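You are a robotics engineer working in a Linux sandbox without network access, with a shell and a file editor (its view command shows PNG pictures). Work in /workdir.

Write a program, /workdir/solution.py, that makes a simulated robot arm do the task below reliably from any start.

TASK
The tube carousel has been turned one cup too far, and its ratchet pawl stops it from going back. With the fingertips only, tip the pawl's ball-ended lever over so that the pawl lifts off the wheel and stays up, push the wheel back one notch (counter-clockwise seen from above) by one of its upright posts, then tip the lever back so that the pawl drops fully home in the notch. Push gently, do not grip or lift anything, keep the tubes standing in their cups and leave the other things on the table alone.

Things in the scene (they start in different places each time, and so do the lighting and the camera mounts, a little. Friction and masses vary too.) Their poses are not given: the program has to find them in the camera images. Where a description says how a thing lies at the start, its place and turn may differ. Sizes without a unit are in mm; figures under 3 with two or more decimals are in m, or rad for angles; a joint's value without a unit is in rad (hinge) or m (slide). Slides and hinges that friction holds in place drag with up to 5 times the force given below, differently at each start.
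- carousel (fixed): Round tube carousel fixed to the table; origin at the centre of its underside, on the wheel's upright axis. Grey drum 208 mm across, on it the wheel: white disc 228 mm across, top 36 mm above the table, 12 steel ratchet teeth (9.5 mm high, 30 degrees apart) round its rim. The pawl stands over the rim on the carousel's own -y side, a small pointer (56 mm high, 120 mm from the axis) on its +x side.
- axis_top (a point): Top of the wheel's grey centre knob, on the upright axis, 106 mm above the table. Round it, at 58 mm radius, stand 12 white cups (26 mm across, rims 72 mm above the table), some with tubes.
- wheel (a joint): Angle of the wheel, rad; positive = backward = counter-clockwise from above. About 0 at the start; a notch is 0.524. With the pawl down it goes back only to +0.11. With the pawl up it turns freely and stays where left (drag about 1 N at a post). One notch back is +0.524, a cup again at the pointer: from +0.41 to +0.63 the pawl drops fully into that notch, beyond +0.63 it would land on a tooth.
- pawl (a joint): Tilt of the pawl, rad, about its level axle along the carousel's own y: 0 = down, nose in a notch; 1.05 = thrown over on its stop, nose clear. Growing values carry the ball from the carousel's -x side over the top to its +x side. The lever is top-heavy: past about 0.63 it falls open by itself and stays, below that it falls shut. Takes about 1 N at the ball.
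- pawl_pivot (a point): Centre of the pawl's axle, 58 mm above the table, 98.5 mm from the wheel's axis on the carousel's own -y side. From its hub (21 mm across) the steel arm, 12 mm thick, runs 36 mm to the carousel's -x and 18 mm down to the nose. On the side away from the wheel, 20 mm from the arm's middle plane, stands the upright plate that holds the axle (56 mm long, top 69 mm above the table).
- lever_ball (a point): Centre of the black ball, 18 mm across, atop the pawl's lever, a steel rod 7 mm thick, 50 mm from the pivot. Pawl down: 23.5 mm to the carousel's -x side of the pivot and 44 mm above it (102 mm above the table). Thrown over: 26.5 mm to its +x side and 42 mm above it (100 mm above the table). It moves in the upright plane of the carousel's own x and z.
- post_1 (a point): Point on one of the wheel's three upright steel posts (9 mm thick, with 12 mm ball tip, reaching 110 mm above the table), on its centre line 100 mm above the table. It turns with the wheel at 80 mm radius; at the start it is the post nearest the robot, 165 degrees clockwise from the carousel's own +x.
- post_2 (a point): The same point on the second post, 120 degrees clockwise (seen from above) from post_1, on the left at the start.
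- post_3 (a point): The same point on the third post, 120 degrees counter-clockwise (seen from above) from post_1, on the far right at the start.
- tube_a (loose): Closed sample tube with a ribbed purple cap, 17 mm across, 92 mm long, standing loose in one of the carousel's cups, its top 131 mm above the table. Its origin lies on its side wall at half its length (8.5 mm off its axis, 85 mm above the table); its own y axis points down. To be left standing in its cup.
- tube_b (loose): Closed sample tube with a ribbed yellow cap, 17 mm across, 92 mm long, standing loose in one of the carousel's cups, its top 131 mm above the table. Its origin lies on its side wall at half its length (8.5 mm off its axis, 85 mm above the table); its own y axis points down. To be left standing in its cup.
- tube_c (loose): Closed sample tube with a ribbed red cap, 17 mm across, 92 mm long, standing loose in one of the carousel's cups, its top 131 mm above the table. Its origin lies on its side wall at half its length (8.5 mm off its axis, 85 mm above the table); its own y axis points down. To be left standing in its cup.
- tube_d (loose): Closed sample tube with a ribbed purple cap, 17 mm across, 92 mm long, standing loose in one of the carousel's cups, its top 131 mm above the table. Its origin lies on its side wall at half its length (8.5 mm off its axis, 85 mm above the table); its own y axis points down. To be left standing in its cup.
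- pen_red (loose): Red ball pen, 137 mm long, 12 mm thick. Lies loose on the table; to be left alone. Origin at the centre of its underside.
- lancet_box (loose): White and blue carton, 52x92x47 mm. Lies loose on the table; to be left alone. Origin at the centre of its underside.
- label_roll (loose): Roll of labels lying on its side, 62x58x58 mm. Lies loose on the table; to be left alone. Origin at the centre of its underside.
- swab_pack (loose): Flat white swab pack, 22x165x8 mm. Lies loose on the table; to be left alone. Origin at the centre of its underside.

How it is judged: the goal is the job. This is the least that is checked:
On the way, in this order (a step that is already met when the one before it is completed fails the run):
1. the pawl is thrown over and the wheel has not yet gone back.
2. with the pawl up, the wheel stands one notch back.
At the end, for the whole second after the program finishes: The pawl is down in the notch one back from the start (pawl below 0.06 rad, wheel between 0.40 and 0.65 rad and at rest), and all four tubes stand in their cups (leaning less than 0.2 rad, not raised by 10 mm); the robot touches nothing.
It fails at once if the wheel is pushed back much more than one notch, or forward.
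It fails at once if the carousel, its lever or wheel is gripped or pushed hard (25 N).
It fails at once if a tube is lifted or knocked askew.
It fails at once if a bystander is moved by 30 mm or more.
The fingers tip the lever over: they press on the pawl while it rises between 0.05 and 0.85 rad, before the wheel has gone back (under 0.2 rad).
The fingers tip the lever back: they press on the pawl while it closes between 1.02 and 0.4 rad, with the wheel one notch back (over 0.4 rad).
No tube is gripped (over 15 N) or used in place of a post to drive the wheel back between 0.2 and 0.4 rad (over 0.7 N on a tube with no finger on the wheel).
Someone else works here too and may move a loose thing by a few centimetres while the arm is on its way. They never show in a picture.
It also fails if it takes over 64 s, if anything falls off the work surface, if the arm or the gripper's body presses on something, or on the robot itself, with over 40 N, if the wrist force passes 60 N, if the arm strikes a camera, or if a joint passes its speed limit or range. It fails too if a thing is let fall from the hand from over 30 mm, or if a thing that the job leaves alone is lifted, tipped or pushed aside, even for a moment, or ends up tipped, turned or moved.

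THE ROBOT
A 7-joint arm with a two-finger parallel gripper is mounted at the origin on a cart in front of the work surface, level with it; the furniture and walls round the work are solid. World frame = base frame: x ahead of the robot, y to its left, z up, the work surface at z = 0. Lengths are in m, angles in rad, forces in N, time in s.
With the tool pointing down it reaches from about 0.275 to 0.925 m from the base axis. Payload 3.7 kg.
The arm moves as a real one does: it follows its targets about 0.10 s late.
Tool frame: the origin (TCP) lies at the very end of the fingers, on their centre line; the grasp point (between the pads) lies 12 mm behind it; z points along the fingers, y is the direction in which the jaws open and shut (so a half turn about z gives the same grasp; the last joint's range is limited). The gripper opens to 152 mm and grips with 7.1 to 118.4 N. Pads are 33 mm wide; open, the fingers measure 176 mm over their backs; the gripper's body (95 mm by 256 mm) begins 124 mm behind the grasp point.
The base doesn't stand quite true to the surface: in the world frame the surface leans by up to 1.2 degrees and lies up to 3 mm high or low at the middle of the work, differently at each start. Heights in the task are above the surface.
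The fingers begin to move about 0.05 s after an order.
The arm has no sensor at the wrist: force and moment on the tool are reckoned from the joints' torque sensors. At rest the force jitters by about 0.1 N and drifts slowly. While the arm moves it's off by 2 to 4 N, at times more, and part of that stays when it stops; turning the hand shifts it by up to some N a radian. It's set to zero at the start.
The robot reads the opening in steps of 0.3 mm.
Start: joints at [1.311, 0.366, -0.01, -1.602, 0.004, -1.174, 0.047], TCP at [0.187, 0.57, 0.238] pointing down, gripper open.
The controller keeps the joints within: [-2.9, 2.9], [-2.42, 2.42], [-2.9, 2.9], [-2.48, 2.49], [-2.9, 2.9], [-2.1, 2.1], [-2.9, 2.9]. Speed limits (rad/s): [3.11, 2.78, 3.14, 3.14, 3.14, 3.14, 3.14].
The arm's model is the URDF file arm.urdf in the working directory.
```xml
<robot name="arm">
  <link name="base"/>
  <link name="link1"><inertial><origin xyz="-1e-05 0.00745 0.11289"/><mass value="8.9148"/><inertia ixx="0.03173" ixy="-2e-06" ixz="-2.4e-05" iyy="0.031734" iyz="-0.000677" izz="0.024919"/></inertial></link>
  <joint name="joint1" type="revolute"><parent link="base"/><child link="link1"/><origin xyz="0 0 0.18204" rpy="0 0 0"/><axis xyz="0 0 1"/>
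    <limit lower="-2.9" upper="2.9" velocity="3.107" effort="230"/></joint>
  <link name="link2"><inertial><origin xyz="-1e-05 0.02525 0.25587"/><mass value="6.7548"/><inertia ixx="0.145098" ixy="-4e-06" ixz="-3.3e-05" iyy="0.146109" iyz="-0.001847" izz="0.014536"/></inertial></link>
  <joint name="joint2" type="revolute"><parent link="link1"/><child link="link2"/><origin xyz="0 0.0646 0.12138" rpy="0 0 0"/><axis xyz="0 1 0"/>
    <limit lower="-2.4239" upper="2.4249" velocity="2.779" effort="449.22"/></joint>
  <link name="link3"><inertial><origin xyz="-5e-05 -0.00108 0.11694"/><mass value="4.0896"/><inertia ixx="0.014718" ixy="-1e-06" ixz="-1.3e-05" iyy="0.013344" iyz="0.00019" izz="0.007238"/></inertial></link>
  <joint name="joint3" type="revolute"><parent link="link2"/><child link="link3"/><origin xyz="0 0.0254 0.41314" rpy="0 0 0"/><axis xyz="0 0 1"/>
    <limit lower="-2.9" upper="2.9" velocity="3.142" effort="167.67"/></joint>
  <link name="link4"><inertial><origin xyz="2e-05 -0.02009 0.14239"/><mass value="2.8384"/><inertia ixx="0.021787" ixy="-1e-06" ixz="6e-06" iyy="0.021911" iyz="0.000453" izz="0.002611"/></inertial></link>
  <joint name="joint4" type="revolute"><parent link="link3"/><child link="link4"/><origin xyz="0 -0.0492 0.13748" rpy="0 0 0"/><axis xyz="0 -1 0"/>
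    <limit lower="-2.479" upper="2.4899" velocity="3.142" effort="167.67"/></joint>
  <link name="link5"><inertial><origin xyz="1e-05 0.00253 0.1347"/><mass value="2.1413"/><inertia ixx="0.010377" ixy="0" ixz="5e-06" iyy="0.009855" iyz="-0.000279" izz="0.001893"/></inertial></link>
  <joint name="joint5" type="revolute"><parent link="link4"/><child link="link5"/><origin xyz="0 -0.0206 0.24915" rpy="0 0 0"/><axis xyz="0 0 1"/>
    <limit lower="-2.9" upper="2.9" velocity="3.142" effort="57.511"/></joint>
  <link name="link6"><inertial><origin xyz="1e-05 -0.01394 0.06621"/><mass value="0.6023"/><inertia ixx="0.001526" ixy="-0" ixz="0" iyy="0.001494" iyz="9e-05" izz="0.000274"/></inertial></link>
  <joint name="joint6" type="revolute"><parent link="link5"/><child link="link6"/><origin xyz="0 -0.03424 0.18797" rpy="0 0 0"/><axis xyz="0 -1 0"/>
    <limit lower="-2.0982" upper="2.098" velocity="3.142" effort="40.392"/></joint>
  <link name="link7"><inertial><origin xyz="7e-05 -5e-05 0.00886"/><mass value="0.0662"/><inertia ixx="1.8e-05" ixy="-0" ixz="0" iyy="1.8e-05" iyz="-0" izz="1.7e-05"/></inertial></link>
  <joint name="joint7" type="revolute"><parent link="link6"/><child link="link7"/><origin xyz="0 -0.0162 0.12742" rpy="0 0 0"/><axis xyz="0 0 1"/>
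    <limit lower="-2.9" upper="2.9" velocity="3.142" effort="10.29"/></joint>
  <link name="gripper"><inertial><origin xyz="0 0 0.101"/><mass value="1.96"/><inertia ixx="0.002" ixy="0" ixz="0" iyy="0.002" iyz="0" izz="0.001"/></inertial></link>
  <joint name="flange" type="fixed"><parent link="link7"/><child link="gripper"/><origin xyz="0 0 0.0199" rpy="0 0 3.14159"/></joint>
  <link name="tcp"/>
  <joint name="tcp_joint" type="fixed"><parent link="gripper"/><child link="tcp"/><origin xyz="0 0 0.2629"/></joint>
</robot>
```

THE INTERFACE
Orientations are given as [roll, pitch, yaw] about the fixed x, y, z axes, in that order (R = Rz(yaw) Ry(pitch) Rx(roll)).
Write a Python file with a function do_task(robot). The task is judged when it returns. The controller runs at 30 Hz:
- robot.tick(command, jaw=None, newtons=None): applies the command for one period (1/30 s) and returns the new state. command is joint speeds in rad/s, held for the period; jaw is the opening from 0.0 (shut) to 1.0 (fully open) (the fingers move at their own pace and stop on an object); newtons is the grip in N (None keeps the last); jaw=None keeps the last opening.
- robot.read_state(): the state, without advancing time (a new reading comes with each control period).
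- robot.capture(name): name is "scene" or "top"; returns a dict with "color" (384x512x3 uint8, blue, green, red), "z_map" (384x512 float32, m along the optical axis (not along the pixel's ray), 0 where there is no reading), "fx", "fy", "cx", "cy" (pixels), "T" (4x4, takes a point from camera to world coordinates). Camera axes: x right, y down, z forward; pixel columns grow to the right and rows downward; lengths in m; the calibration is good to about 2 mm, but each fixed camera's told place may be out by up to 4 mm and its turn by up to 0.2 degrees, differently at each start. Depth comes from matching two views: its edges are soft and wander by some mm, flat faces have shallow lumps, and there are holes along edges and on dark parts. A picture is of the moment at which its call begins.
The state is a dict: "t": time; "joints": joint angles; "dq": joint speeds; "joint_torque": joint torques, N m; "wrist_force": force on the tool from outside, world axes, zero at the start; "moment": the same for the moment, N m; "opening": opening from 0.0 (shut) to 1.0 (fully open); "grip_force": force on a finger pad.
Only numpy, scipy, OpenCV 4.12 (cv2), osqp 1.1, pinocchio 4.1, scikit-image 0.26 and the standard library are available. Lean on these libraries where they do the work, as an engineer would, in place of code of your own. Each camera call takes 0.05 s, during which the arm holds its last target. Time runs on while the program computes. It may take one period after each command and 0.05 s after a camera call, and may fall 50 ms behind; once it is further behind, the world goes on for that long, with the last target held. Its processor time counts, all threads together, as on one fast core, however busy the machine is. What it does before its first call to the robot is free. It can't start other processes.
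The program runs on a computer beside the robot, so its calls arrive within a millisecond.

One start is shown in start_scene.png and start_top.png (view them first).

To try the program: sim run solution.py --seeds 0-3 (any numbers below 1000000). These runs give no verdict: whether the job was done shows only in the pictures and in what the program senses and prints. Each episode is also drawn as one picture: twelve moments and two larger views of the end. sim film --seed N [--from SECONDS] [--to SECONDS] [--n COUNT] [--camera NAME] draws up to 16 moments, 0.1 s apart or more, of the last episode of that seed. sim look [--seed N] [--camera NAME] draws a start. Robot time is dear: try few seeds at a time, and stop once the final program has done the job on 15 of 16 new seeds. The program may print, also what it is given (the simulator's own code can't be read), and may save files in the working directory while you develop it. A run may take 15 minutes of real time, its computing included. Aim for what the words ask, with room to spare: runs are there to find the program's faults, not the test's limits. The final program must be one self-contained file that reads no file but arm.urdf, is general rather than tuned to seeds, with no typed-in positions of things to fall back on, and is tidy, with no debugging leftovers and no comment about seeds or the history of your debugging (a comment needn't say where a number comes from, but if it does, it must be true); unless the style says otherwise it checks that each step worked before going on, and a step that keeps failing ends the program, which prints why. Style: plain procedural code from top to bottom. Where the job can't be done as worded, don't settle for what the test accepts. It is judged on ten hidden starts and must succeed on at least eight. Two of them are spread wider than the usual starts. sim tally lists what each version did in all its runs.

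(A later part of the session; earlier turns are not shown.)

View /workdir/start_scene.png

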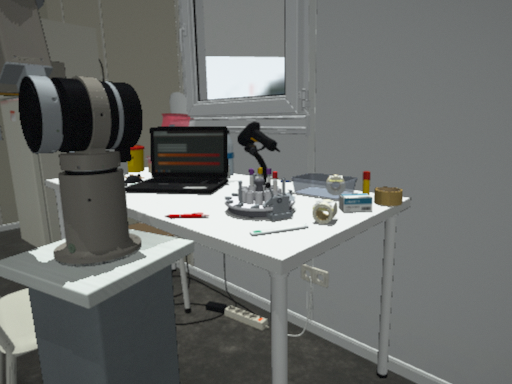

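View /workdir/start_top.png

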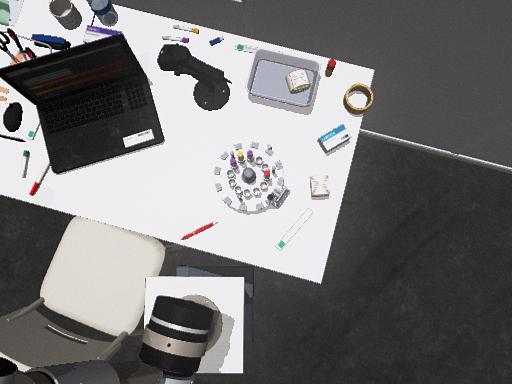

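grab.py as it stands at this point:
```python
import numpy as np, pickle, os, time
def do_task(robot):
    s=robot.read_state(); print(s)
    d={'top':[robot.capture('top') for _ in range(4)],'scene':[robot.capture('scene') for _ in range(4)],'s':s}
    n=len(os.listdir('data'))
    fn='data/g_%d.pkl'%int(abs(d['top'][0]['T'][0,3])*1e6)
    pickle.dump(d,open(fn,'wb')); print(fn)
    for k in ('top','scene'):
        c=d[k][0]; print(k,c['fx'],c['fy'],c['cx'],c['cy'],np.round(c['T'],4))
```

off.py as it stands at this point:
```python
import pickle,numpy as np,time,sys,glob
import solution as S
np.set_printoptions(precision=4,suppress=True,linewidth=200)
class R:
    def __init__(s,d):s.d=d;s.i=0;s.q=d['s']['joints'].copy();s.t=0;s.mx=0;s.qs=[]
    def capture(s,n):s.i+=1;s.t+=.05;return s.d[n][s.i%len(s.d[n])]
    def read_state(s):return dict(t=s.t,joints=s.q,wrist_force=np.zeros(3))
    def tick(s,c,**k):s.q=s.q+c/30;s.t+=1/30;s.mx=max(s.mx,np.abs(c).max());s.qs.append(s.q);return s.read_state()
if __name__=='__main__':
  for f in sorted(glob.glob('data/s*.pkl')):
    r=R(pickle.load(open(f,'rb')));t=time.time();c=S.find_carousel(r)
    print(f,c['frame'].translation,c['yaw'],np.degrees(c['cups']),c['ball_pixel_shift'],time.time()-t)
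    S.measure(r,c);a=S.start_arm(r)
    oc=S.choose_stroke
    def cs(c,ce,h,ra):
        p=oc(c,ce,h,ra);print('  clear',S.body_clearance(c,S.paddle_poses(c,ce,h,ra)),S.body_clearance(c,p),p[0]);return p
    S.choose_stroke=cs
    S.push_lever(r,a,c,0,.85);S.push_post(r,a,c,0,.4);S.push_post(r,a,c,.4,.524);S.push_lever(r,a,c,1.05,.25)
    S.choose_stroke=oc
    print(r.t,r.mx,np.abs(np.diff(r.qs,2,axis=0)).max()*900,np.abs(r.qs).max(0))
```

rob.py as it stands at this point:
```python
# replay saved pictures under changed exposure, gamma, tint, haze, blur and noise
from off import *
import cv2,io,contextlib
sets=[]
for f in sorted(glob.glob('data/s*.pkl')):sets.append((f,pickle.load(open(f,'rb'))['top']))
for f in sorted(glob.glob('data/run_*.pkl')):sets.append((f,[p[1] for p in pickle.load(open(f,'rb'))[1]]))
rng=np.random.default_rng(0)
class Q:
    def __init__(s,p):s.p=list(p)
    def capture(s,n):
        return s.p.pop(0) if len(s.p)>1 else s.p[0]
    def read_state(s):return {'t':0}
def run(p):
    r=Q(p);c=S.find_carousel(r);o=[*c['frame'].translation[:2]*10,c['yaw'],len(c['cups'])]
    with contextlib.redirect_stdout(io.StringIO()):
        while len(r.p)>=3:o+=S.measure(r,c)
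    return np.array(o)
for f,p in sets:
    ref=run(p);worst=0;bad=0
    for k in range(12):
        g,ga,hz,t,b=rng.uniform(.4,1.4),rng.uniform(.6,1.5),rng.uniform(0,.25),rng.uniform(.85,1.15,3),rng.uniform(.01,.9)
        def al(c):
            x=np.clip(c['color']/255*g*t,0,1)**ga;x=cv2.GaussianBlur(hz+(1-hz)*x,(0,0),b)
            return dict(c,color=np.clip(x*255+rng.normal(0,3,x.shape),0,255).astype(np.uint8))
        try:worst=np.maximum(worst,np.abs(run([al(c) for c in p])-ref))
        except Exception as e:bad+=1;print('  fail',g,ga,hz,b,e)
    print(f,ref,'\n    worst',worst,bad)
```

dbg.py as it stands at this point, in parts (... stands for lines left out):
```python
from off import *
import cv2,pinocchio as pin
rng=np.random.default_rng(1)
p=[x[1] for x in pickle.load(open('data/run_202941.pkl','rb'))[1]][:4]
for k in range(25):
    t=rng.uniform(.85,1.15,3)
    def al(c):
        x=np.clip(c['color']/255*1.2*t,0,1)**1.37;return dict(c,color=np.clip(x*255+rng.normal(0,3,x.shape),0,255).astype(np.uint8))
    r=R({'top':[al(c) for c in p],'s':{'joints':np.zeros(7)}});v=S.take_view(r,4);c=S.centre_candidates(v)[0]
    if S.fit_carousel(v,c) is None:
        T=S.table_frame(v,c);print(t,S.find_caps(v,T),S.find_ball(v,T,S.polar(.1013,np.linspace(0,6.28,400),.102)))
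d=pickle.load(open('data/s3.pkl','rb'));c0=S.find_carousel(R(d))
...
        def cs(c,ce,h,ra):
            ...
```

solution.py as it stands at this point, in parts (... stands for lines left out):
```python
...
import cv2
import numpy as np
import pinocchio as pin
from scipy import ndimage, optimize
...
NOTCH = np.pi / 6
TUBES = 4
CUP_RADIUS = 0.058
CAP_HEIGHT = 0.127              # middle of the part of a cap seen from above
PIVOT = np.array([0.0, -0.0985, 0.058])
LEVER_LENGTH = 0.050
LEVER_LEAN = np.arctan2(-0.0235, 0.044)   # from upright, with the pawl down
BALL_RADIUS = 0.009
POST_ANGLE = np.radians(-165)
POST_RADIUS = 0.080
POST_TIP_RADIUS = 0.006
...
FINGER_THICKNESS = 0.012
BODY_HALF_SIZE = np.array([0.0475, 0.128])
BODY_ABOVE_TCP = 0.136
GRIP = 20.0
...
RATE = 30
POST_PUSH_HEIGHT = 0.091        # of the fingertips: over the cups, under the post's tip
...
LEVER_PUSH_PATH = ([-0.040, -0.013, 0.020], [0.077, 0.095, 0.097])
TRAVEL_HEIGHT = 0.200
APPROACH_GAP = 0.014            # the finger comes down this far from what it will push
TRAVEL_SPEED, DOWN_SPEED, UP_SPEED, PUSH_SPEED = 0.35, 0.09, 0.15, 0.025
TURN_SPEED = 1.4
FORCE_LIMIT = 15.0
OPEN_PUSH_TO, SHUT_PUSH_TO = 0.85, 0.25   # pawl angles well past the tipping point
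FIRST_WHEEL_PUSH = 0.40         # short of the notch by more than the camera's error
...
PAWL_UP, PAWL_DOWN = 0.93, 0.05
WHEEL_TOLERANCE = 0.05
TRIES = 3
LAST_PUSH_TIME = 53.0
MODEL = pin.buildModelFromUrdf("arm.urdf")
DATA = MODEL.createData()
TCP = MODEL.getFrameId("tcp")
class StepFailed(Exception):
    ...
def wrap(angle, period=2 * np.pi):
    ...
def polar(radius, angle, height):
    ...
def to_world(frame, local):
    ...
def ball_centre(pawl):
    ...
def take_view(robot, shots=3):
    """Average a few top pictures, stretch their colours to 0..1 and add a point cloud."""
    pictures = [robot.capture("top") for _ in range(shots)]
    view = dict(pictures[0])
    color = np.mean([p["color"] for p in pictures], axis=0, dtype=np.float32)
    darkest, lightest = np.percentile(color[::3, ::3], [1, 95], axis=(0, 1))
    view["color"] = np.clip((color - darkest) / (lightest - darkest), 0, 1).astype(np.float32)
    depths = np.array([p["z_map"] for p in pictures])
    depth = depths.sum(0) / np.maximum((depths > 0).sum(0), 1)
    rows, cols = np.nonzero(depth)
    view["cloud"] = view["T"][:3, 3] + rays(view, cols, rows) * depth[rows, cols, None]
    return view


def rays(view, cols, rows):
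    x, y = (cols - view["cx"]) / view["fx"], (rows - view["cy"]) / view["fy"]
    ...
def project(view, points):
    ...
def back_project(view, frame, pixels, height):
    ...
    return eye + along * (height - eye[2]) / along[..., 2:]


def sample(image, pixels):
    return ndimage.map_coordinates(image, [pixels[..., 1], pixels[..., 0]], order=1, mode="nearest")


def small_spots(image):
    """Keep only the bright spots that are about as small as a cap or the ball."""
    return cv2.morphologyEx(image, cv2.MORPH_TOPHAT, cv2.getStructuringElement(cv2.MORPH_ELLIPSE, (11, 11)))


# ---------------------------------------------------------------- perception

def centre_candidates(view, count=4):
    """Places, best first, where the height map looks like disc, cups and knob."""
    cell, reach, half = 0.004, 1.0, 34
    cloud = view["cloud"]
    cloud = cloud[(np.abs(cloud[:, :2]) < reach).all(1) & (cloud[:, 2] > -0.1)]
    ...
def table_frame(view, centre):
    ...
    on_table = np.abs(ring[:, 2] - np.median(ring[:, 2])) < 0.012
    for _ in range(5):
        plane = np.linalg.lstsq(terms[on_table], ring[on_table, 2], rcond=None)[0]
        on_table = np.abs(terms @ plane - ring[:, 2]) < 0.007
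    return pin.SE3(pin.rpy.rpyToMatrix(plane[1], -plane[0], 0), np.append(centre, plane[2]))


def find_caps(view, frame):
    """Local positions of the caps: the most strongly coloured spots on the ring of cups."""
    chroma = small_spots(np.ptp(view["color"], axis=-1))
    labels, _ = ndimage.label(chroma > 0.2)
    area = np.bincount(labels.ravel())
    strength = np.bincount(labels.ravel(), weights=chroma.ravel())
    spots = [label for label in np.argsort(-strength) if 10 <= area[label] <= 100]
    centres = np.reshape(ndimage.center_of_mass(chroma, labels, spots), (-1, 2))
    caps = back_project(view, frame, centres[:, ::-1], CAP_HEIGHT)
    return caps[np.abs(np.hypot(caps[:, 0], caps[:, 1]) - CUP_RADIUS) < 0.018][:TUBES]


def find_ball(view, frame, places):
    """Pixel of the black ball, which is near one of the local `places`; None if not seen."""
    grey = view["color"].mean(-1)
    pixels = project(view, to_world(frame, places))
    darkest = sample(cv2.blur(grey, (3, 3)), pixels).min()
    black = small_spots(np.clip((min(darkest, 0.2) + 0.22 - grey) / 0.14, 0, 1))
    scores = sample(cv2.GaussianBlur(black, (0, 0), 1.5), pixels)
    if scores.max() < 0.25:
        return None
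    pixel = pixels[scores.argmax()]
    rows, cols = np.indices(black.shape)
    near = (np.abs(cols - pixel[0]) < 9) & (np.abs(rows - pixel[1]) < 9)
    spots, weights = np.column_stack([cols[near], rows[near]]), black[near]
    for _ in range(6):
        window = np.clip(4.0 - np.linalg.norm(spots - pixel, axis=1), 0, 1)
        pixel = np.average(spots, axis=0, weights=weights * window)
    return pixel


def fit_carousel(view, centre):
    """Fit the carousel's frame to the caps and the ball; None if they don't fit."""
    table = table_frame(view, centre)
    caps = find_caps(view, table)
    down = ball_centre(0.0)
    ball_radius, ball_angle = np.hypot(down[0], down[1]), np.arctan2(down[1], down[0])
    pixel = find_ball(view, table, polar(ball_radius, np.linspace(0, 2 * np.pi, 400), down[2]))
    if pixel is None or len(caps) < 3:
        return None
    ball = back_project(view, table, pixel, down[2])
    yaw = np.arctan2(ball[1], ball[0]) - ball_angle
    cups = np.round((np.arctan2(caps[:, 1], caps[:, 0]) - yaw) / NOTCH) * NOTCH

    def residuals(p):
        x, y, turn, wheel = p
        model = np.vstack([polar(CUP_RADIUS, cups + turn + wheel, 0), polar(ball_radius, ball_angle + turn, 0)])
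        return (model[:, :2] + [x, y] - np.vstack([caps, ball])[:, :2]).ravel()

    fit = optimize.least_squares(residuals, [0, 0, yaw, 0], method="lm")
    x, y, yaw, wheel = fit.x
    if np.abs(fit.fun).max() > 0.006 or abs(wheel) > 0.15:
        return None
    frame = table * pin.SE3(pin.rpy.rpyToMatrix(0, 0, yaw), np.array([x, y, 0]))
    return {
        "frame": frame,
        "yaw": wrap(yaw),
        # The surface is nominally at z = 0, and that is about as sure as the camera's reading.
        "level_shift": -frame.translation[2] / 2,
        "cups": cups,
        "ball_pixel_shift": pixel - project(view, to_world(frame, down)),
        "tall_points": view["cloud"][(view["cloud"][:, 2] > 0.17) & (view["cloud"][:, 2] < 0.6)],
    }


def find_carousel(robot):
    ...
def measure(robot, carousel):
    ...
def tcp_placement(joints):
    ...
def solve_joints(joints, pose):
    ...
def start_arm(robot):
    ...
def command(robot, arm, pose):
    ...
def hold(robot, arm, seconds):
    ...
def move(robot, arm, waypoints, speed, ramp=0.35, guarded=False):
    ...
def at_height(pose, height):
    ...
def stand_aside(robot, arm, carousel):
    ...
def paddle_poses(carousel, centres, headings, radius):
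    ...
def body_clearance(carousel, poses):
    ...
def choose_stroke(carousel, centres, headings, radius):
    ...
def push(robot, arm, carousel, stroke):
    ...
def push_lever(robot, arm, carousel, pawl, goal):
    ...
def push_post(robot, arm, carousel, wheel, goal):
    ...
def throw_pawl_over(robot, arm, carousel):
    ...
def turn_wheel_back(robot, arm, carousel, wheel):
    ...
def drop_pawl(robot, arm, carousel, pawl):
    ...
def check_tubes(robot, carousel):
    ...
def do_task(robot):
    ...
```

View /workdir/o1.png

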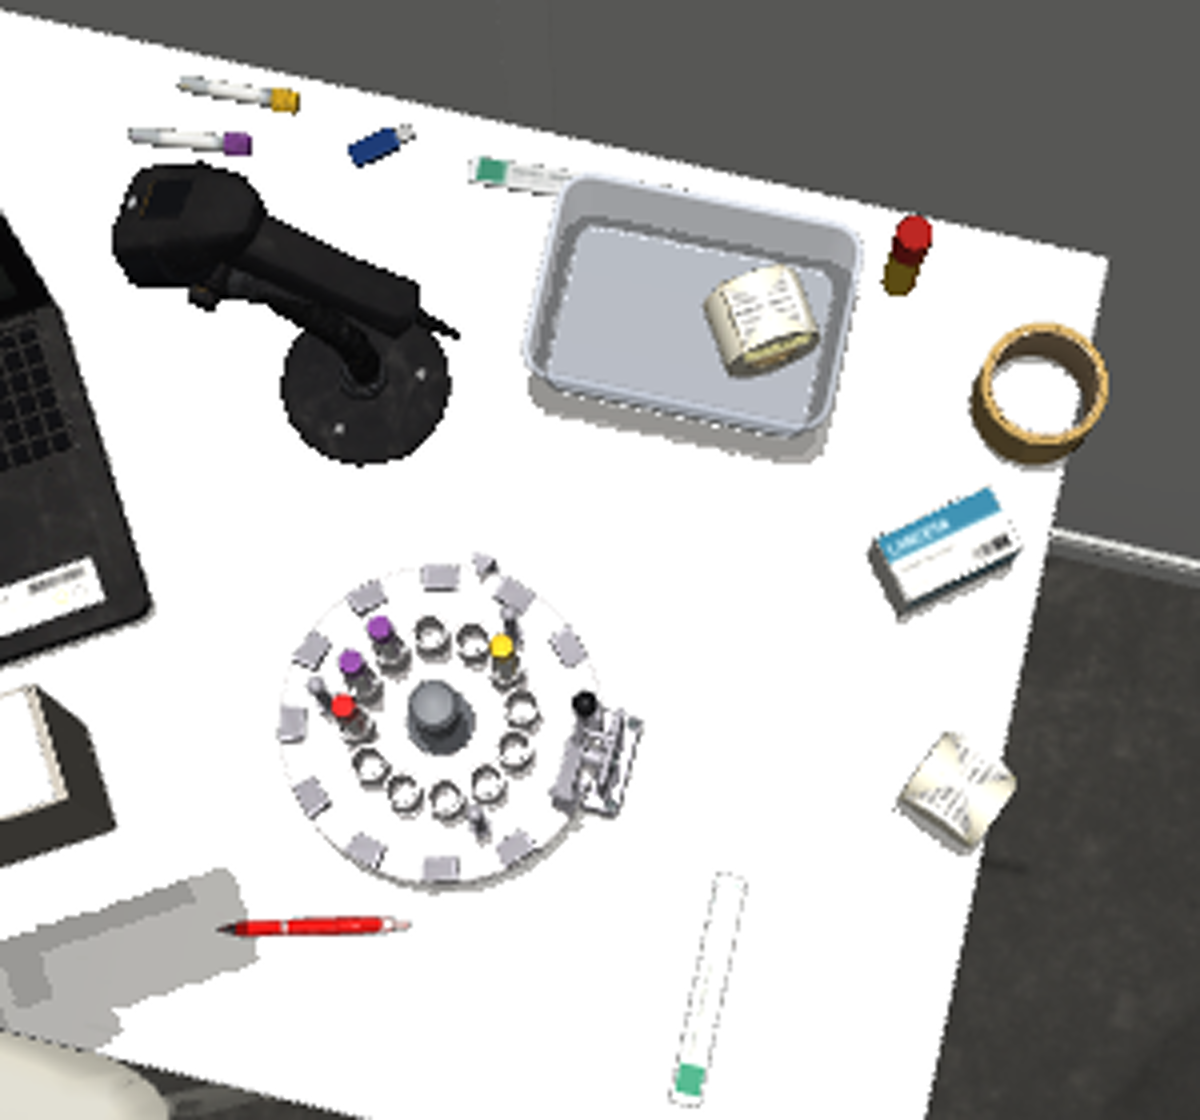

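```bash
cd /workdir; cat solution.py tail.py > dev.py; sim run dev.py --seeds 2006 | tee log.txt; f=$(grep -o 'data/run.*pkl' log.txt); cp $f data/bad.pkl; cat > dbg.py <<'E'
from off import *
import cv2
log,pics=pickle.load(open('data/bad.pkl','rb'));rows=[]
c=S.find_carousel(R({'top':[p[1] for p in pics[:4]],'s':{'joints':np.zeros(7)}}));F=c['frame'];print(c['ball_pixel_shift'],np.degrees(c['cups']))
for i in (1,4,7):
    r=R({'top':[p[1] for p in pics[i:i+3]],'s':{'joints':np.zeros(7)}});v=S.take_view(r)
    px=S.find_ball(v,F,S.ball_centre(np.arange(-.15,1.2,.005)));print(px,S.find_caps(v,F))
    u,w=S.project(v,F.translation+[0,0,.05]).astype(int);col=v['color']
    f=lambda a:cv2.resize((np.clip(a[w-48:w+48,u-48:u+48],0,1)*255).astype(np.uint8),None,fx=6,fy=6,interpolation=0)
    im=f(col)
    if px is not None:cv2.circle(im,(int((px[0]-u+48.5)*6),int((px[1]-w+48.5)*6)),2,(0,255,0),-1)
    rows.append(np.vstack([f(pics[i][1]['color']/255),im]))
cv2.imwrite('o1.png',np.hstack(rows))
E
python3 dbg.py
```

View /workdir/o1.png

```text
seed 2006: ran (22.18 s, 0.35 s of it while the program computed)
  peaks (forces smoothed over 0.04 s; joint_speed as a share of its limit): {'wrist_N': 5.76, 'joint_speed': 0.65}
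  printed:
     11.6 s: pawl 1.150, wheel 0.020
    stopped: the lever's ball or the tubes' caps are not where they should be in the picture
    data/run_214050.pkl
seed 2006 drawn, picture: /workdir/pics/film_25_2006.png
1 run
[0.5475 0.3009] [-60.  90.  30.  60.]
[244.6194 187.7086] [[ 0.0299 -0.0492  0.127 ]
 [-0.0008  0.0589  0.127 ]
 [ 0.0498  0.0302  0.127 ]
 [ 0.0282  0.0511  0.127 ]]
[248.6257 171.1821] [[ 0.03   -0.0492  0.127 ]
 [-0.0008  0.0589  0.127 ]
 [ 0.0495  0.0302  0.127 ]
 [ 0.0282  0.0511  0.127 ]]
None [[ 0.0453 -0.0355  0.127 ]
 [-0.0216  0.0543  0.127 ]
 [ 0.0358  0.046   0.127 ]
 [ 0.0083  0.0578  0.127 ]]
```

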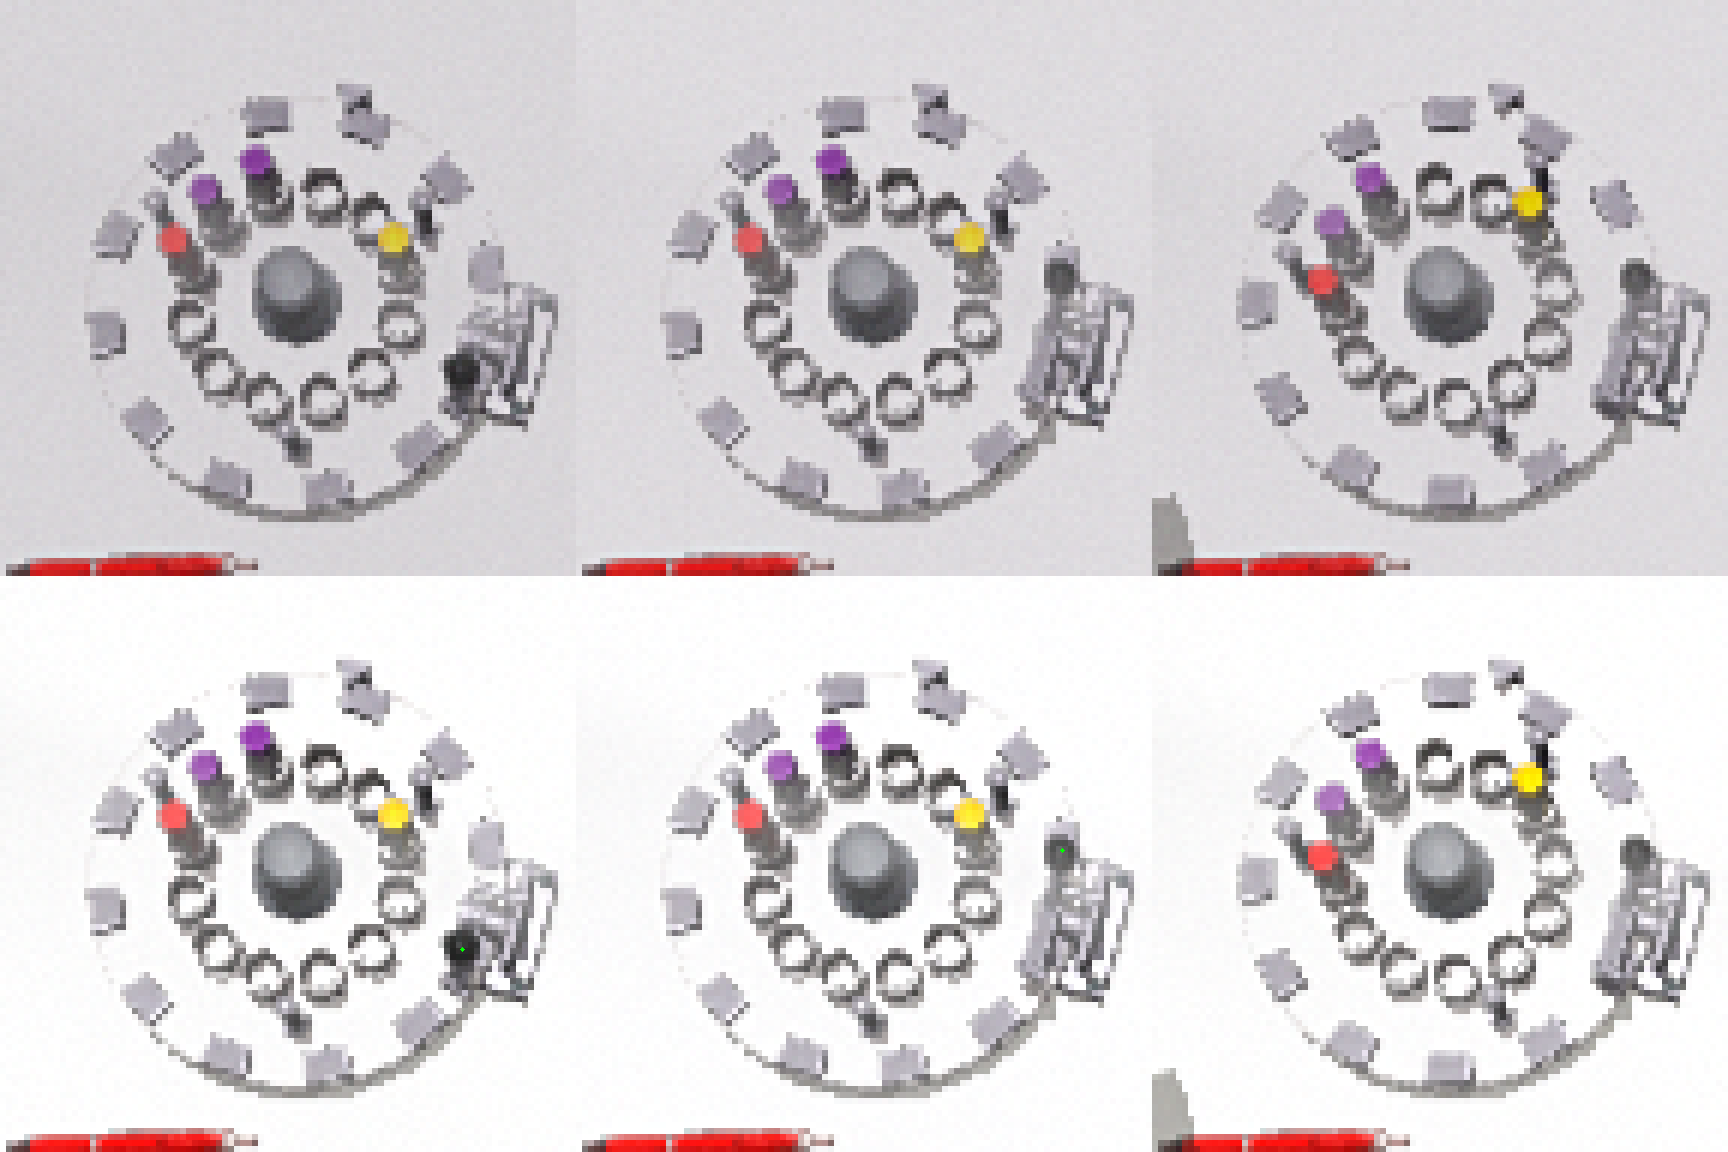

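```bash
cd /workdir; cp solution.py sol_v1.py; cat > grab.py <<'E'
import pickle
def do_task(robot):
    s=robot.read_state()
    d={'top':[robot.capture('top') for _ in range(4)],'s':s}
    pickle.dump(d,open('data/sg_%d.pkl'%int(abs(d['top'][0]['T'][0,3])*1e6),'wb'))
E
sim run grab.py --seeds 300-323 | grep -c ran
python3 - <<'E'
s=open('solution.py').read()
def rep(a,b):
    global s
    assert s.count(a)==1,a
    s=s.replace(a,b)
rep('''    rows, cols = np.nonzero(depth)
    view["cloud"] = view["T"][:3, 3] + rays(view, cols, rows) * depth[rows, cols, None]
''','''    rows, cols = np.nonzero(depth)
    view["cloud"] = view["T"][:3, 3] + rays(view, cols, rows) * depth[rows, cols, None]
    heights = np.full(depth.shape, -np.inf)
    heights[rows, cols] = view["cloud"][:, 2]
    # Holes take their highest neighbour's height.
    view["heights"] = np.where(depth > 0, heights, ndimage.maximum_filter(heights, 5)).clip(-0.1)
''')
rep("stretch their colours to 0..1 and add a point cloud.","stretch their colours to 0..1, add a point cloud and pixel heights.")
a=s.index('def small_spots');b=s.index('# ---------------------------------------------------------------- perception')
s=s[:a]+'''def pixels_round(pixel, reach, step):
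    """A square grid of [column, row] positions centred on a pixel."""
    axis = np.arange(-reach, reach + step / 2, step)
    return pixel + np.stack(np.meshgrid(axis, axis), -1).reshape(-1, 2)


'''+s[b:]
a=s.index('def find_caps');b=s.index('def fit_carousel')
s=s[:a]+'''def find_caps(view, frame):
    """Local positions of the caps: the most strongly coloured spots on the ring of cups."""
    chroma = cv2.morphologyEx(np.ptp(view["color"], axis=-1), cv2.MORPH_TOPHAT, np.ones((11, 11)))
    smooth = cv2.GaussianBlur(chroma, (0, 0), 1.3)
    rows, cols = np.nonzero((smooth == cv2.dilate(smooth, np.ones((9, 9)))) & (smooth > 0.11))
    peaks = np.column_stack([cols, rows])[np.argsort(-smooth[rows, cols])]
    radii = np.linalg.norm(back_project(view, frame, peaks, CAP_HEIGHT)[:, :2], axis=1)
    centres = []
    for peak in peaks[np.abs(radii - CUP_RADIUS) < 0.018][:TUBES]:
        patch = pixels_round(peak, 4, 1)
        values = sample(chroma, patch)
        centres.append(np.average(patch, axis=0, weights=np.clip(values / values.max() - 0.35, 0, 0.4)))
    return back_project(view, frame, np.reshape(centres, (-1, 2)), CAP_HEIGHT)


def find_ball(view, frame, places):
    """Pixel of the lever's ball, which is near one of the local `places`; None if not seen.

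    Glare can turn the ball grey, so it is told by its height and its round outline."""
    points = to_world(frame, places)
    pixels = project(view, points)
    misfit = np.abs(sample(ndimage.uniform_filter(view["heights"], 3), pixels) - points[:, 2] - BALL_RADIUS)
    if misfit.min() > 0.04:
        return None
    pixel = pixels[misfit.argmin()]
    radius = BALL_RADIUS * view["fx"] / np.linalg.norm(points[misfit.argmin()] - view["T"][:3, 3])
    spokes = polar(1.0, np.arange(24) * np.pi / 12, 0)[:, :2]
    grey = view["color"].mean(-1)
    for reach, step in ((4.0, 0.25), (0.3, 0.05)):
        grid = pixels_round(pixel, reach, step)
        inside = sample(grey, grid[:, None] + (radius - 0.8) * spokes)
        outside = sample(grey, grid[:, None] + (radius + 0.8) * spokes)
        roundness = np.tanh((outside - inside) / 0.2).mean(1)
        pixel = grid[roundness.argmax()]
    return pixel if roundness.max() > 0.3 else None


'''+s[b:]
open('solution.py','w').write(s)
E
cat > chk.py <<'E'
from off import *
import cv2
src=open('solution.py').read().replace("    return pixel if roundness.max()","    global INFO;INFO=(misfit.min()*1e3,roundness.max(),np.linalg.norm(pixel-pixels[misfit.argmin()]))\n    return pixel if roundness.max()")
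exec(src,S.__dict__)
ims=[]
for f in sorted(glob.glob('data/s*.pkl'))+['data/bad.pkl']:
    d=pickle.load(open(f,'rb'))
    if 'bad' in f:d={'top':[p[1] for p in d[1][:4]],'s':{'joints':np.zeros(7)}}
    r=R(d);v=S.take_view(r,4);cs=S.centre_candidates(v);c=S.fit_carousel(v,cs[0])
    if c is None:print(f,'FAIL',S.INFO);F=S.table_frame(v,cs[0])
    else:F=c['frame'];print(f,F.translation,'%.2f'%c['yaw'],len(c['cups']),c['ball_pixel_shift'],np.array(S.INFO),end='');S.measure(r,c)
    u,w=S.project(v,F.translation+[0,0,.05]).astype(int)
    im=cv2.resize(d['top'][0]['color'][w-48:w+48,u-48:u+48],None,fx=3,fy=3,interpolation=0)
    if c:
      for p in [*S.project(v,S.to_world(F,S.find_caps(v,F))),S.project(v,S.to_world(F,S.ball_centre(0.)))+c['ball_pixel_shift']]:cv2.circle(im,(int((p[0]-u+48.5)*3),int((p[1]-w+48.5)*3)),1,(0,255,0),-1)
    ims.append(im)
ims+=[ims[0]*0]*(-len(ims)%7)
cv2.imwrite('o.png',np.vstack([np.hstack(ims[i:i+7]) for i in range(0,len(ims),7)]))
for f in glob.glob('data/run_*.pkl'):
    p=[x[1] for x in pickle.load(open(f,'rb'))[1]];c=S.find_carousel(R({'top':p[:4],'s':{'joints':np.zeros(7)}}));print(f)
    for i in range(4,len(p)-2,3):S.measure(R({'top':p[i:i+3],'s':{'joints':np.zeros(7)}}),c);print('        ',np.array(S.INFO))
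E
python3 chk.py
```

View /workdir/o.png

```text
24
data/s0.pkl [ 0.535  -0.1399  0.0015] -0.47 4 [0.0703 0.0598] [19.1694  0.9521  0.5385]  0.3 s: pawl 0.000, wheel 0.005
data/s1.pkl [ 0.5468 -0.1476 -0.0049] 0.24 4 [-0.2291  0.0051] [14.8246  0.9093  0.7616]  0.3 s: pawl 0.000, wheel -0.005
data/s2.pkl [ 0.5944 -0.1895  0.0039] -0.31 4 [0.1915 0.1058] [19.0429  0.9608  2.3537]  0.3 s: pawl 0.005, wheel 0.000
data/s3.pkl [ 0.5143 -0.1042  0.002 ] 0.46 4 [-0.2192  0.0517] [18.3132  0.9009  2.119 ]  0.3 s: pawl 0.000, wheel 0.005
data/s4.pkl [ 0.5768 -0.1183  0.0019] -0.29 4 [0.2042 0.1082] [16.8115  0.9875  1.3537]  0.3 s: pawl 0.000, wheel -0.005
data/s5.pkl [ 0.5096 -0.1143 -0.0016] -0.01 4 [-0.0752 -0.0169] [21.6622  0.9895  0.4   ]  0.3 s: pawl 0.000, wheel 0.000
data/sg_160820.pkl [ 0.5476 -0.1362 -0.0065] 0.12 4 [0.0278 0.0034] [13.3383  0.9886  0.4717]  0.3 s: pawl 0.000, wheel 0.000
data/sg_175211.pkl [ 0.5007 -0.1008  0.0037] 0.22 4 [-0.2318 -0.0007] [19.089   0.9852  0.5523]  0.3 s: pawl 0.000, wheel -0.010
data/sg_176439.pkl [ 0.5743 -0.1836 -0.0014] -0.27 4 [0.0154 0.0087] [19.3938  0.9244  1.4431]  0.3 s: pawl 0.000, wheel 0.000
data/sg_180773.pkl [ 0.5487 -0.086  -0.0017] -0.02 4 [-0.0326 -0.0091] [17.8791  0.9819  0.5852]  0.3 s: pawl 0.000, wheel 0.000
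data/sg_182904.pkl [ 0.4793 -0.1699 -0.0028] -0.71 4 [0.1105 0.1499] [25.8808  0.9263  0.8846]  0.3 s: pawl 0.000, wheel 0.010
data/sg_187906.pkl [ 0.5476 -0.0485  0.    ] -0.19 4 [0.1317 0.061 ] [24.0953  0.9845  1.1662]  0.3 s: pawl 0.000, wheel -0.005
data/sg_188068.pkl [ 0.5308 -0.037  -0.0041] -0.45 4 [-0.1223 -0.1035] [21.8599  0.9042  1.2777]  0.3 s: pawl 0.000, wheel 0.005
data/sg_192935.pkl [ 0.5205 -0.0979  0.0029] -0.22 4 [0.4132 0.1938] [20.2286  0.9874  1.772 ]  0.3 s: pawl 0.000, wheel -0.005
data/sg_195685.pkl [ 0.5291 -0.0694  0.001 ] 0.40 4 [-0.0727  0.0106] [19.0791  0.9345  1.0124]  0.3 s: pawl 0.000, wheel 0.010
data/sg_198664.pkl [ 0.5579 -0.0513 -0.0025] 0.21 4 [0.1134 0.0059] [14.0063  0.9449  0.7778]  0.3 s: pawl 0.000, wheel 0.015
data/sg_199292.pkl [ 0.5019 -0.1389  0.0024] -0.18 4 [0.0013 0.0005] [14.1646  0.9277  0.8201]  0.3 s: pawl 0.000, wheel 0.005
data/sg_199759.pkl [ 0.4892 -0.0309 -0.0014] 0.36 4 [-0.0019  0.0002] [15.9951  0.9183  1.0198]  0.3 s: pawl 0.000, wheel 0.005
data/sg_203079.pkl [ 0.5491 -0.122  -0.0038] 0.37 4 [-0.1681  0.0268] [17.104   0.9229  1.118 ]  0.3 s: pawl 0.000, wheel 0.010
data/sg_204500.pkl [ 0.5164 -0.1155  0.0006] 0.43 4 [-0.3641  0.0687] [17.8441  0.8925  0.9014]  0.3 s: pawl 0.000, wheel -0.010
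data/sg_209701.pkl [ 0.501  -0.1105 -0.004 ] -0.65 4 [-0.0363 -0.044 ] [24.1389  0.9597  1.3463]  0.3 s: pawl 0.000, wheel 0.005
data/sg_209819.pkl [ 0.5203 -0.2079  0.0003] -0.27 4 [-0.0618 -0.0331] [19.5797  0.9785  1.727 ]  0.3 s: pawl 0.000, wheel 0.020
data/sg_212300.pkl [ 0.5435 -0.249  -0.0011] -0.73 4 [-0.0217 -0.0302] [18.6735  0.9562  1.5435]  0.3 s: pawl 0.000, wheel -0.005
data/sg_216612.pkl [ 0.4733 -0.168  -0.0004] -0.10 4 [-0.1943 -0.0737] [17.952   0.9182  0.3808]  0.3 s: pawl 0.000, wheel 0.005
data/sg_221912.pkl [ 0.5015 -0.0459  0.0026] -0.04 4 [0.1641 0.0477] [13.1508  0.9434  0.6801]  0.3 s: pawl 0.000, wheel -0.005
data/sg_222078.pkl [ 0.5129 -0.1035 -0.0049] 0.21 4 [ 0.1005 -0.0003] [17.2877  0.9475  1.8028]  0.3 s: pawl 0.000, wheel 0.010
data/sg_223577.pkl [ 0.4932 -0.1914 -0.0057] -0.47 4 [0.1749 0.1426] [15.1779  0.9738  1.7   ]  0.3 s: pawl 0.000, wheel 0.010
data/sg_225099.pkl [ 0.4712 -0.1995  0.0043] 0.24 4 [-0.5107 -0.0054] [29.9687  0.8933  1.3038]  0.3 s: pawl 0.000, wheel 0.015
data/sg_229925.pkl [ 0.555  -0.1973 -0.0067] 0.49 4 [ 0.4942 -0.1196] [19.7248  0.8533  1.3647]  0.3 s: pawl 0.000, wheel 0.005
data/sg_239911.pkl [ 0.5775 -0.0561 -0.0068] 0.50 4 [-0.2744  0.0761] [11.767   0.9661  0.8246]  0.3 s: pawl 0.000, wheel -0.005
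data/bad.pkl [ 0.51   -0.0973 -0.0015] -0.29 4 [0.2398 0.1277] [22.5618  0.9178  0.85  ]  0.3 s: pawl -0.005, wheel 0.005
data/run_202941.pkl
  0.2 s: pawl 1.015, wheel 0.005
         [21.9854  0.9694  1.4509]
  0.2 s: pawl 1.035, wheel 0.430
         [18.3371  0.9527  1.6508]
  0.2 s: pawl 1.005, wheel 0.515
         [22.2267  0.9551  1.9526]
  0.2 s: pawl 0.000, wheel 0.515
         [17.7248  0.9244  0.461 ]
  0.2 s: pawl 0.000, wheel 0.515
         [15.8131  0.9252  0.559 ]
data/run_214050.pkl
  0.2 s: pawl 1.045, wheel 0.005
         [22.4352  0.9333  0.2062]
  0.2 s: pawl 1.045, wheel 0.370
         [20.027   0.9084  0.2915]
  0.2 s: pawl 1.045, wheel 0.370
         [17.1307  0.9105  0.25  ]
  0.2 s: pawl 1.045, wheel 0.370
         [21.1498  0.9135  0.2915]
data/run_169736.pkl
  0.2 s: pawl 1.040, wheel 0.000
         [15.2193  0.9949  1.57  ]
  0.2 s: pawl 1.050, wheel 0.385
         [14.7129  0.9947  0.8559]
  0.2 s: pawl 1.035, wheel 0.535
         [14.9739  0.9971  1.589 ]
  0.2 s: pawl 0.000, wheel 0.535
         [20.8958  0.9859  0.4031]
  0.2 s: pawl 0.000, wheel 0.535
         [21.2895  0.9859  0.2915]
data/run_190407.pkl
  0.2 s: pawl 1.035, wheel 0.005
         [15.9466  0.9955  1.6155]
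  0.2 s: pawl 1.030, wheel 0.355
         [12.3137  0.9944  1.6808]
  0.2 s: pawl 1.040, wheel 0.535
         [15.5304  0.9956  0.5385]
  0.2 s: pawl 0.000, wheel 0.535
         [17.4074  0.9773  0.6801]
  0.2 s: pawl 0.000, wheel 0.535
         [17.3572  0.9763  0.4031]
data/run_222167.pkl
  0.2 s: pawl 1.075, wheel 0.010
         [28.2763  0.9732  0.8322]
  0.2 s: pawl 1.055, wheel 0.350
         [24.2877  0.9669  0.3041]
  0.2 s: pawl 1.075, wheel 0.530
         [20.847   0.9765  0.9434]
  0.2 s: pawl 0.000, wheel 0.530
         [19.1357  0.9057  0.4743]
  0.2 s: pawl 0.000, wheel 0.530
         [20.2935  0.9056  0.5   ]
```

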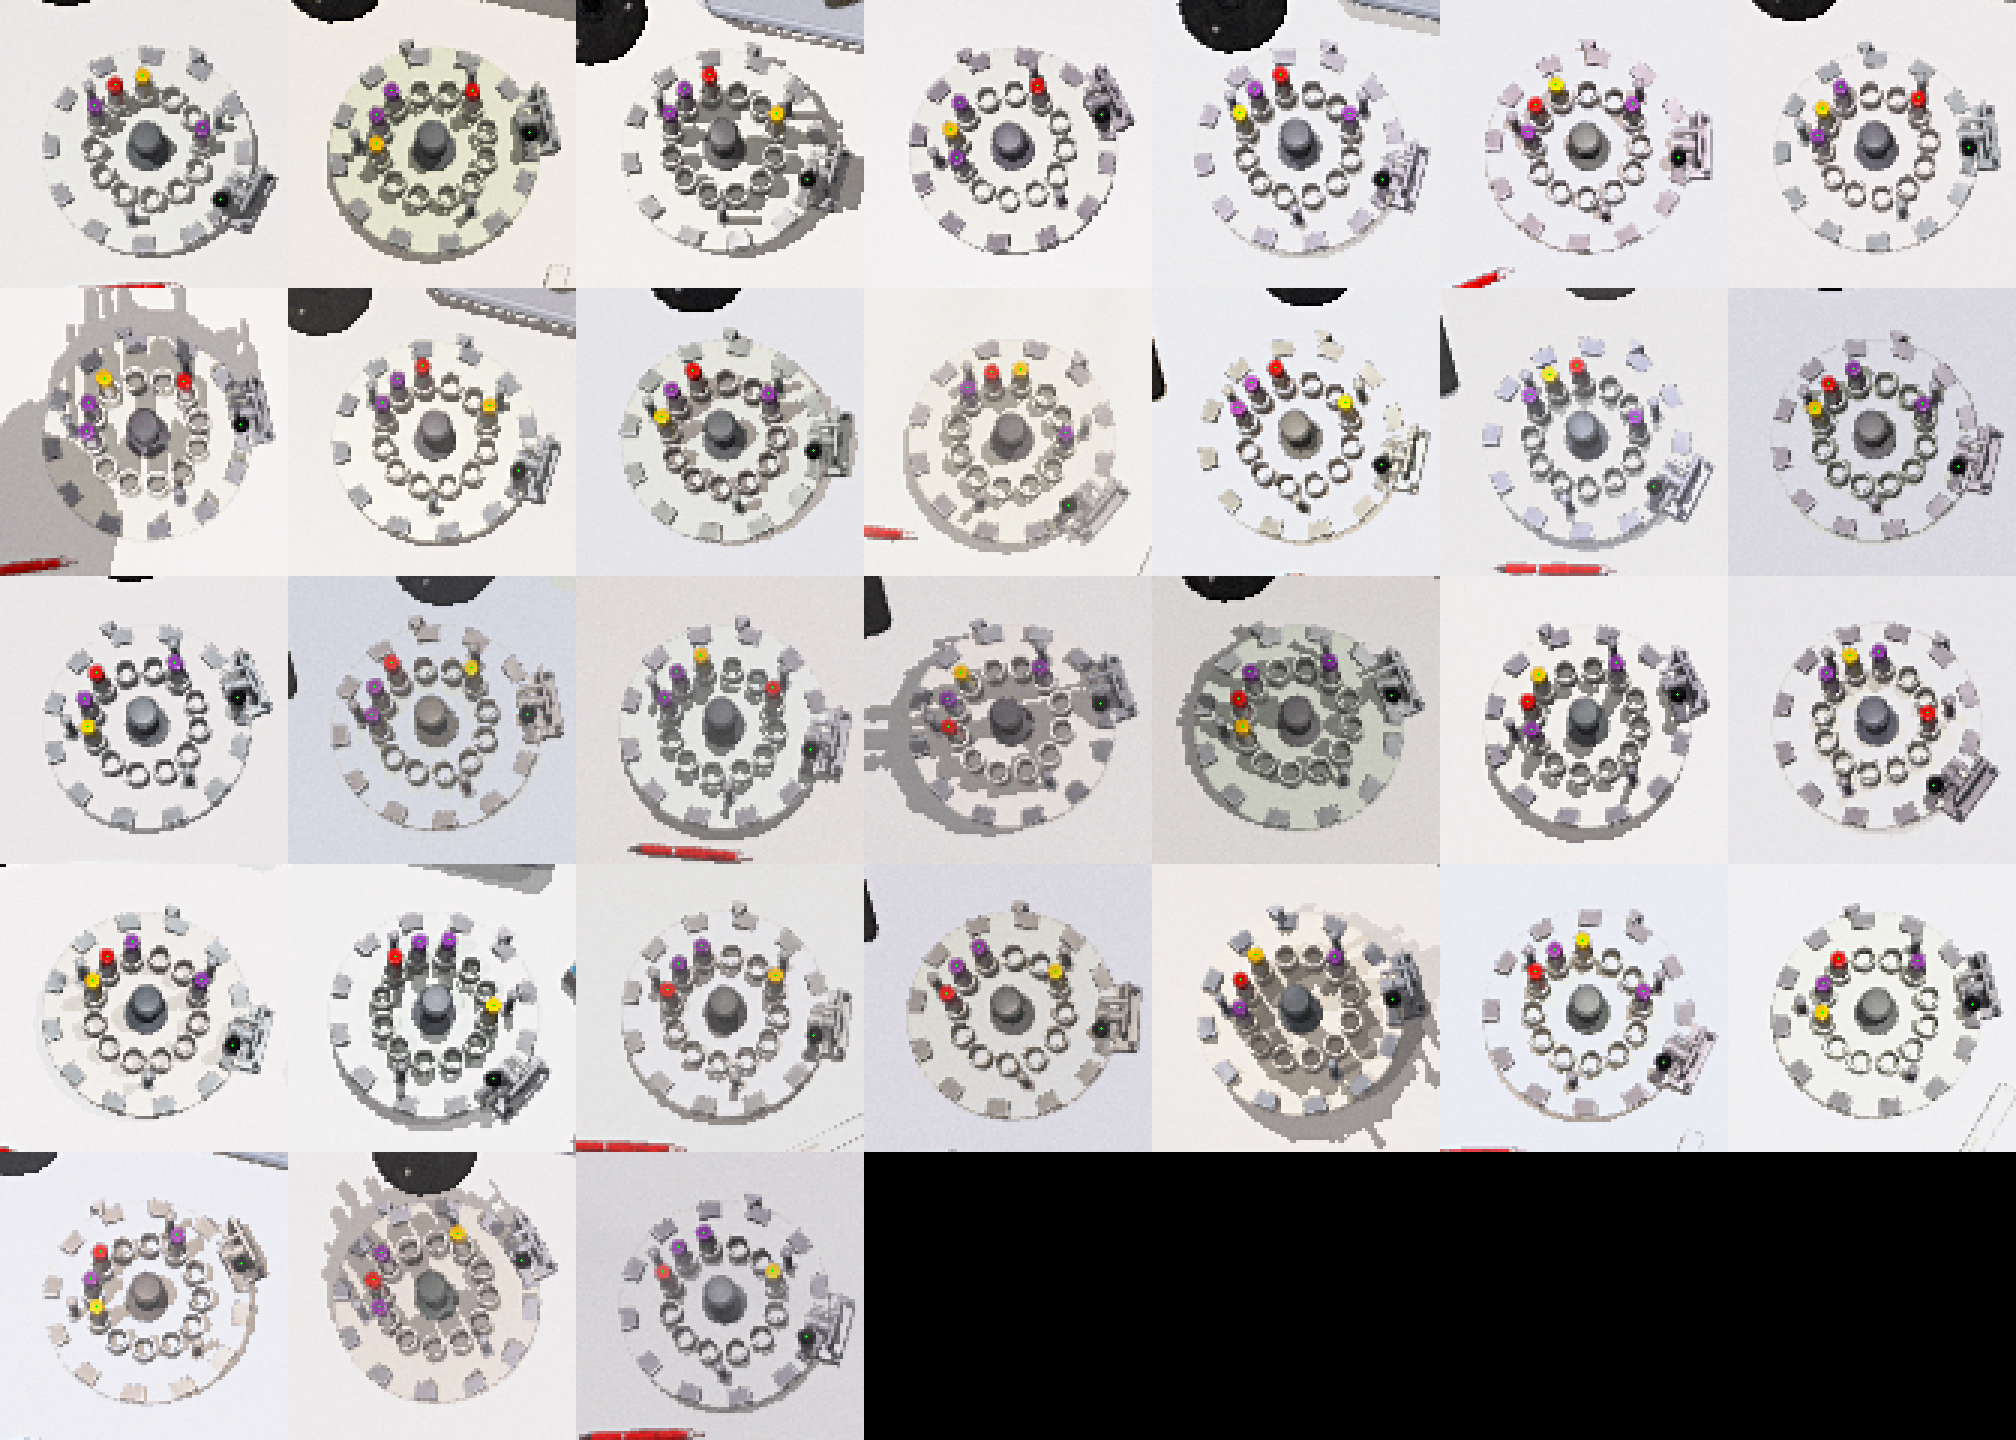

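```bash
cd /workdir; python3 - <<'E'
s=open('solution.py').read()
a=s.index('    points = to_world(frame, places)\n');b=s.index('def fit_carousel')
s=s[:a]+'''    points = to_world(frame, places)
    top = points[:, 2].mean() + BALL_RADIUS
    misfit = np.abs(ndimage.uniform_filter(view["heights"], 3) - top)
    likely = np.unique(np.round(project(view, points)), axis=0)
    likely = likely[sample(misfit, likely) < 0.05]
    if len(likely) == 0:
        return None
    radius = BALL_RADIUS * view["fx"] / np.linalg.norm(points.mean(0) - view["T"][:3, 3])
    grey = view["color"].mean(-1)
    grid = np.unique(np.vstack([pixels_round(pixel, 3, 0.5) for pixel in likely]), axis=0)
    pixel = grid[(roundness(grey, grid, radius) - sample(misfit, grid) / 0.1).argmax()]
    grid = pixels_round(pixel, 0.6, 0.05)
    scores = roundness(grey, grid, radius)
    return grid[scores.argmax()] if scores.max() > 0.4 else None


'''+s[b:]
s=s.replace('''def find_ball(''','''def roundness(grey, centres, radius):
    """Near 1 where a disc of this radius (pixels) is darker than its surroundings on all sides."""
    spokes = polar(1.0, np.arange(24) * np.pi / 12, 0)[:, :2]
    inside = sample(grey, centres[:, None] + (radius - 0.8) * spokes)
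    outside = sample(grey, centres[:, None] + (radius + 0.8) * spokes)
    return np.tanh((outside - inside) / 0.2).mean(1)


def find_ball(''')
open('solution.py','w').write(s)
s=open('rob.py').read()
s=s.replace("range(12)","range(4)").replace("x=cv2.GaussianBlur(hz+(1-hz)*x","x=cv2.GaussianBlur(H*.9+(1-H)*x").replace("        def al(c):","        H=(hz*np.clip(1+cv2.resize(rng.normal(0,.6,(20,26)),(512,384),interpolation=cv2.INTER_CUBIC),0,2.2))[...,None]\n        def al(c):").replace("rng.uniform(.85,1.15,3)","rng.uniform(.9,1.1,3)").replace("rng.uniform(.4,1.4),rng.uniform(.6,1.5)","rng.uniform(.5,1.2),rng.uniform(.7,1.4)")
open('rob.py','w').write(s)
E
python3 rob.py > rob.txt; grep -c worst rob.txt; grep fail rob.txt; grep -A1 run_ rob.txt; grep worst rob.txt | sed 's/[][]//g' | awk '{for(i=2;i<=5;i++)if($i>m[i])m[i]=$i}END{print m[2],m[3],m[4],m[5]}'
cat > dbg.py <<'E'
from off import *
for f in sorted(glob.glob('data/s*.pkl')):
    d=pickle.load(open(f,'rb'));r=R(d);t=time.time();c=S.find_carousel(r);t=time.time()-t;a=S.start_arm(r);out=[];oc=S.choose_stroke
    def cs(c,ce,h,ra):
        p=oc(c,ce,h,ra);out.append((round(S.body_clearance(c,S.paddle_poses(c,ce,h,ra))*1e3),round(S.body_clearance(c,p)*1e3),round(np.degrees(S.wrap(p[0,3]-S.paddle_poses(c,ce,h,ra)[0,3],np.pi)))));return p
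    S.choose_stroke=cs
    try:S.push_lever(r,a,c,0,.85);S.push_post(r,a,c,0,.4);S.push_lever(r,a,c,1.05,.25);e=''
    except S.StepFailed as ex:e=ex
    S.choose_stroke=oc
    if e or min(o[0] for o in out)<40:print(f,c['frame'].translation,'%.2f cpu %.2f'%(c['yaw'],t),out,e)
E
python3 dbg.py
```

```text
35
data/run_169736.pkl [ 5.6214 -1.5158 -0.2906  4.      1.035   0.      1.05    0.385   1.04    0.535   0.      0.535   0.      0.535 ] 
    worst [0.0054 0.0015 0.0039 0.     0.005  0.005  0.01   0.005  0.01   0.005  0.005  0.005  0.005  0.005 ] 0
data/run_190407.pkl [ 4.9621 -0.7195  0.3844  4.      1.035   0.005   1.035   0.355   1.04    0.535   0.      0.535   0.      0.535 ] 
    worst [0.003  0.0013 0.0103 0.     0.015  0.01   0.015  0.01   0.02   0.01   0.005  0.01   0.005  0.01  ] 0
data/run_202941.pkl [ 5.3532 -1.0953 -0.0413  4.      1.015   0.005   1.025   0.43    1.      0.51   -0.005   0.51   -0.005   0.51  ] 
    worst [0.0041 0.0002 0.0034 0.     0.005  0.005  0.01   0.     0.015  0.005  0.005  0.     0.005  0.    ] 0
data/run_214050.pkl [ 5.1    -0.9727 -0.2869  4.      1.045   0.005   1.045   0.37    1.045   0.37    1.05    0.37  ] 
    worst [0.0026 0.0011 0.0037 0.     0.03   0.005  0.045  0.005  0.045  0.005  0.04   0.005 ] 0
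data/run_222167.pkl [ 4.674  -2.1009 -0.6536  4.      1.07    0.01    1.055   0.35    1.06    0.53    0.      0.53   -0.005   0.53  ] 
    worst [0.0033 0.0014 0.0112 0.     0.025  0.015  0.04   0.01   0.03   0.01   0.005  0.01   0.015  0.015 ] 0
0.0067 0.0038 0.0153 
data/s3.pkl [ 0.5143 -0.1042  0.002 ] 0.46 cpu 0.10 [(84, 84, 0), (100, 100, 0), (16, 40, -30)] 
data/sg_195685.pkl [ 0.5291 -0.0694  0.001 ] 0.40 cpu 0.09 [(68, 68, 0), (100, 100, 0), (3, 54, -45)] 
data/sg_198664.pkl [ 0.5579 -0.0513 -0.0025] 0.21 cpu 0.08 [(58, 58, 0), (100, 100, 0), (0, 36, -30)] 
data/sg_199759.pkl [ 0.4892 -0.031  -0.0014] 0.36 cpu 0.08 [(100, 100, 0), (100, 100, 0), (32, 32, 0)] 
data/sg_203079.pkl [ 0.5491 -0.122  -0.0038] 0.37 cpu 0.09 [(77, 77, 0), (100, 100, 0), (21, 52, -15)] 
data/sg_204500.pkl [ 0.5164 -0.1155  0.0006] 0.43 cpu 0.10 [(95, 95, 0), (100, 100, 0), (27, 27, 0)] 
data/sg_239911.pkl [ 0.5775 -0.0561 -0.0068] 0.50 cpu 0.11 [(28, 28, 0), (96, 96, 0), (0, 20, 45)]
```

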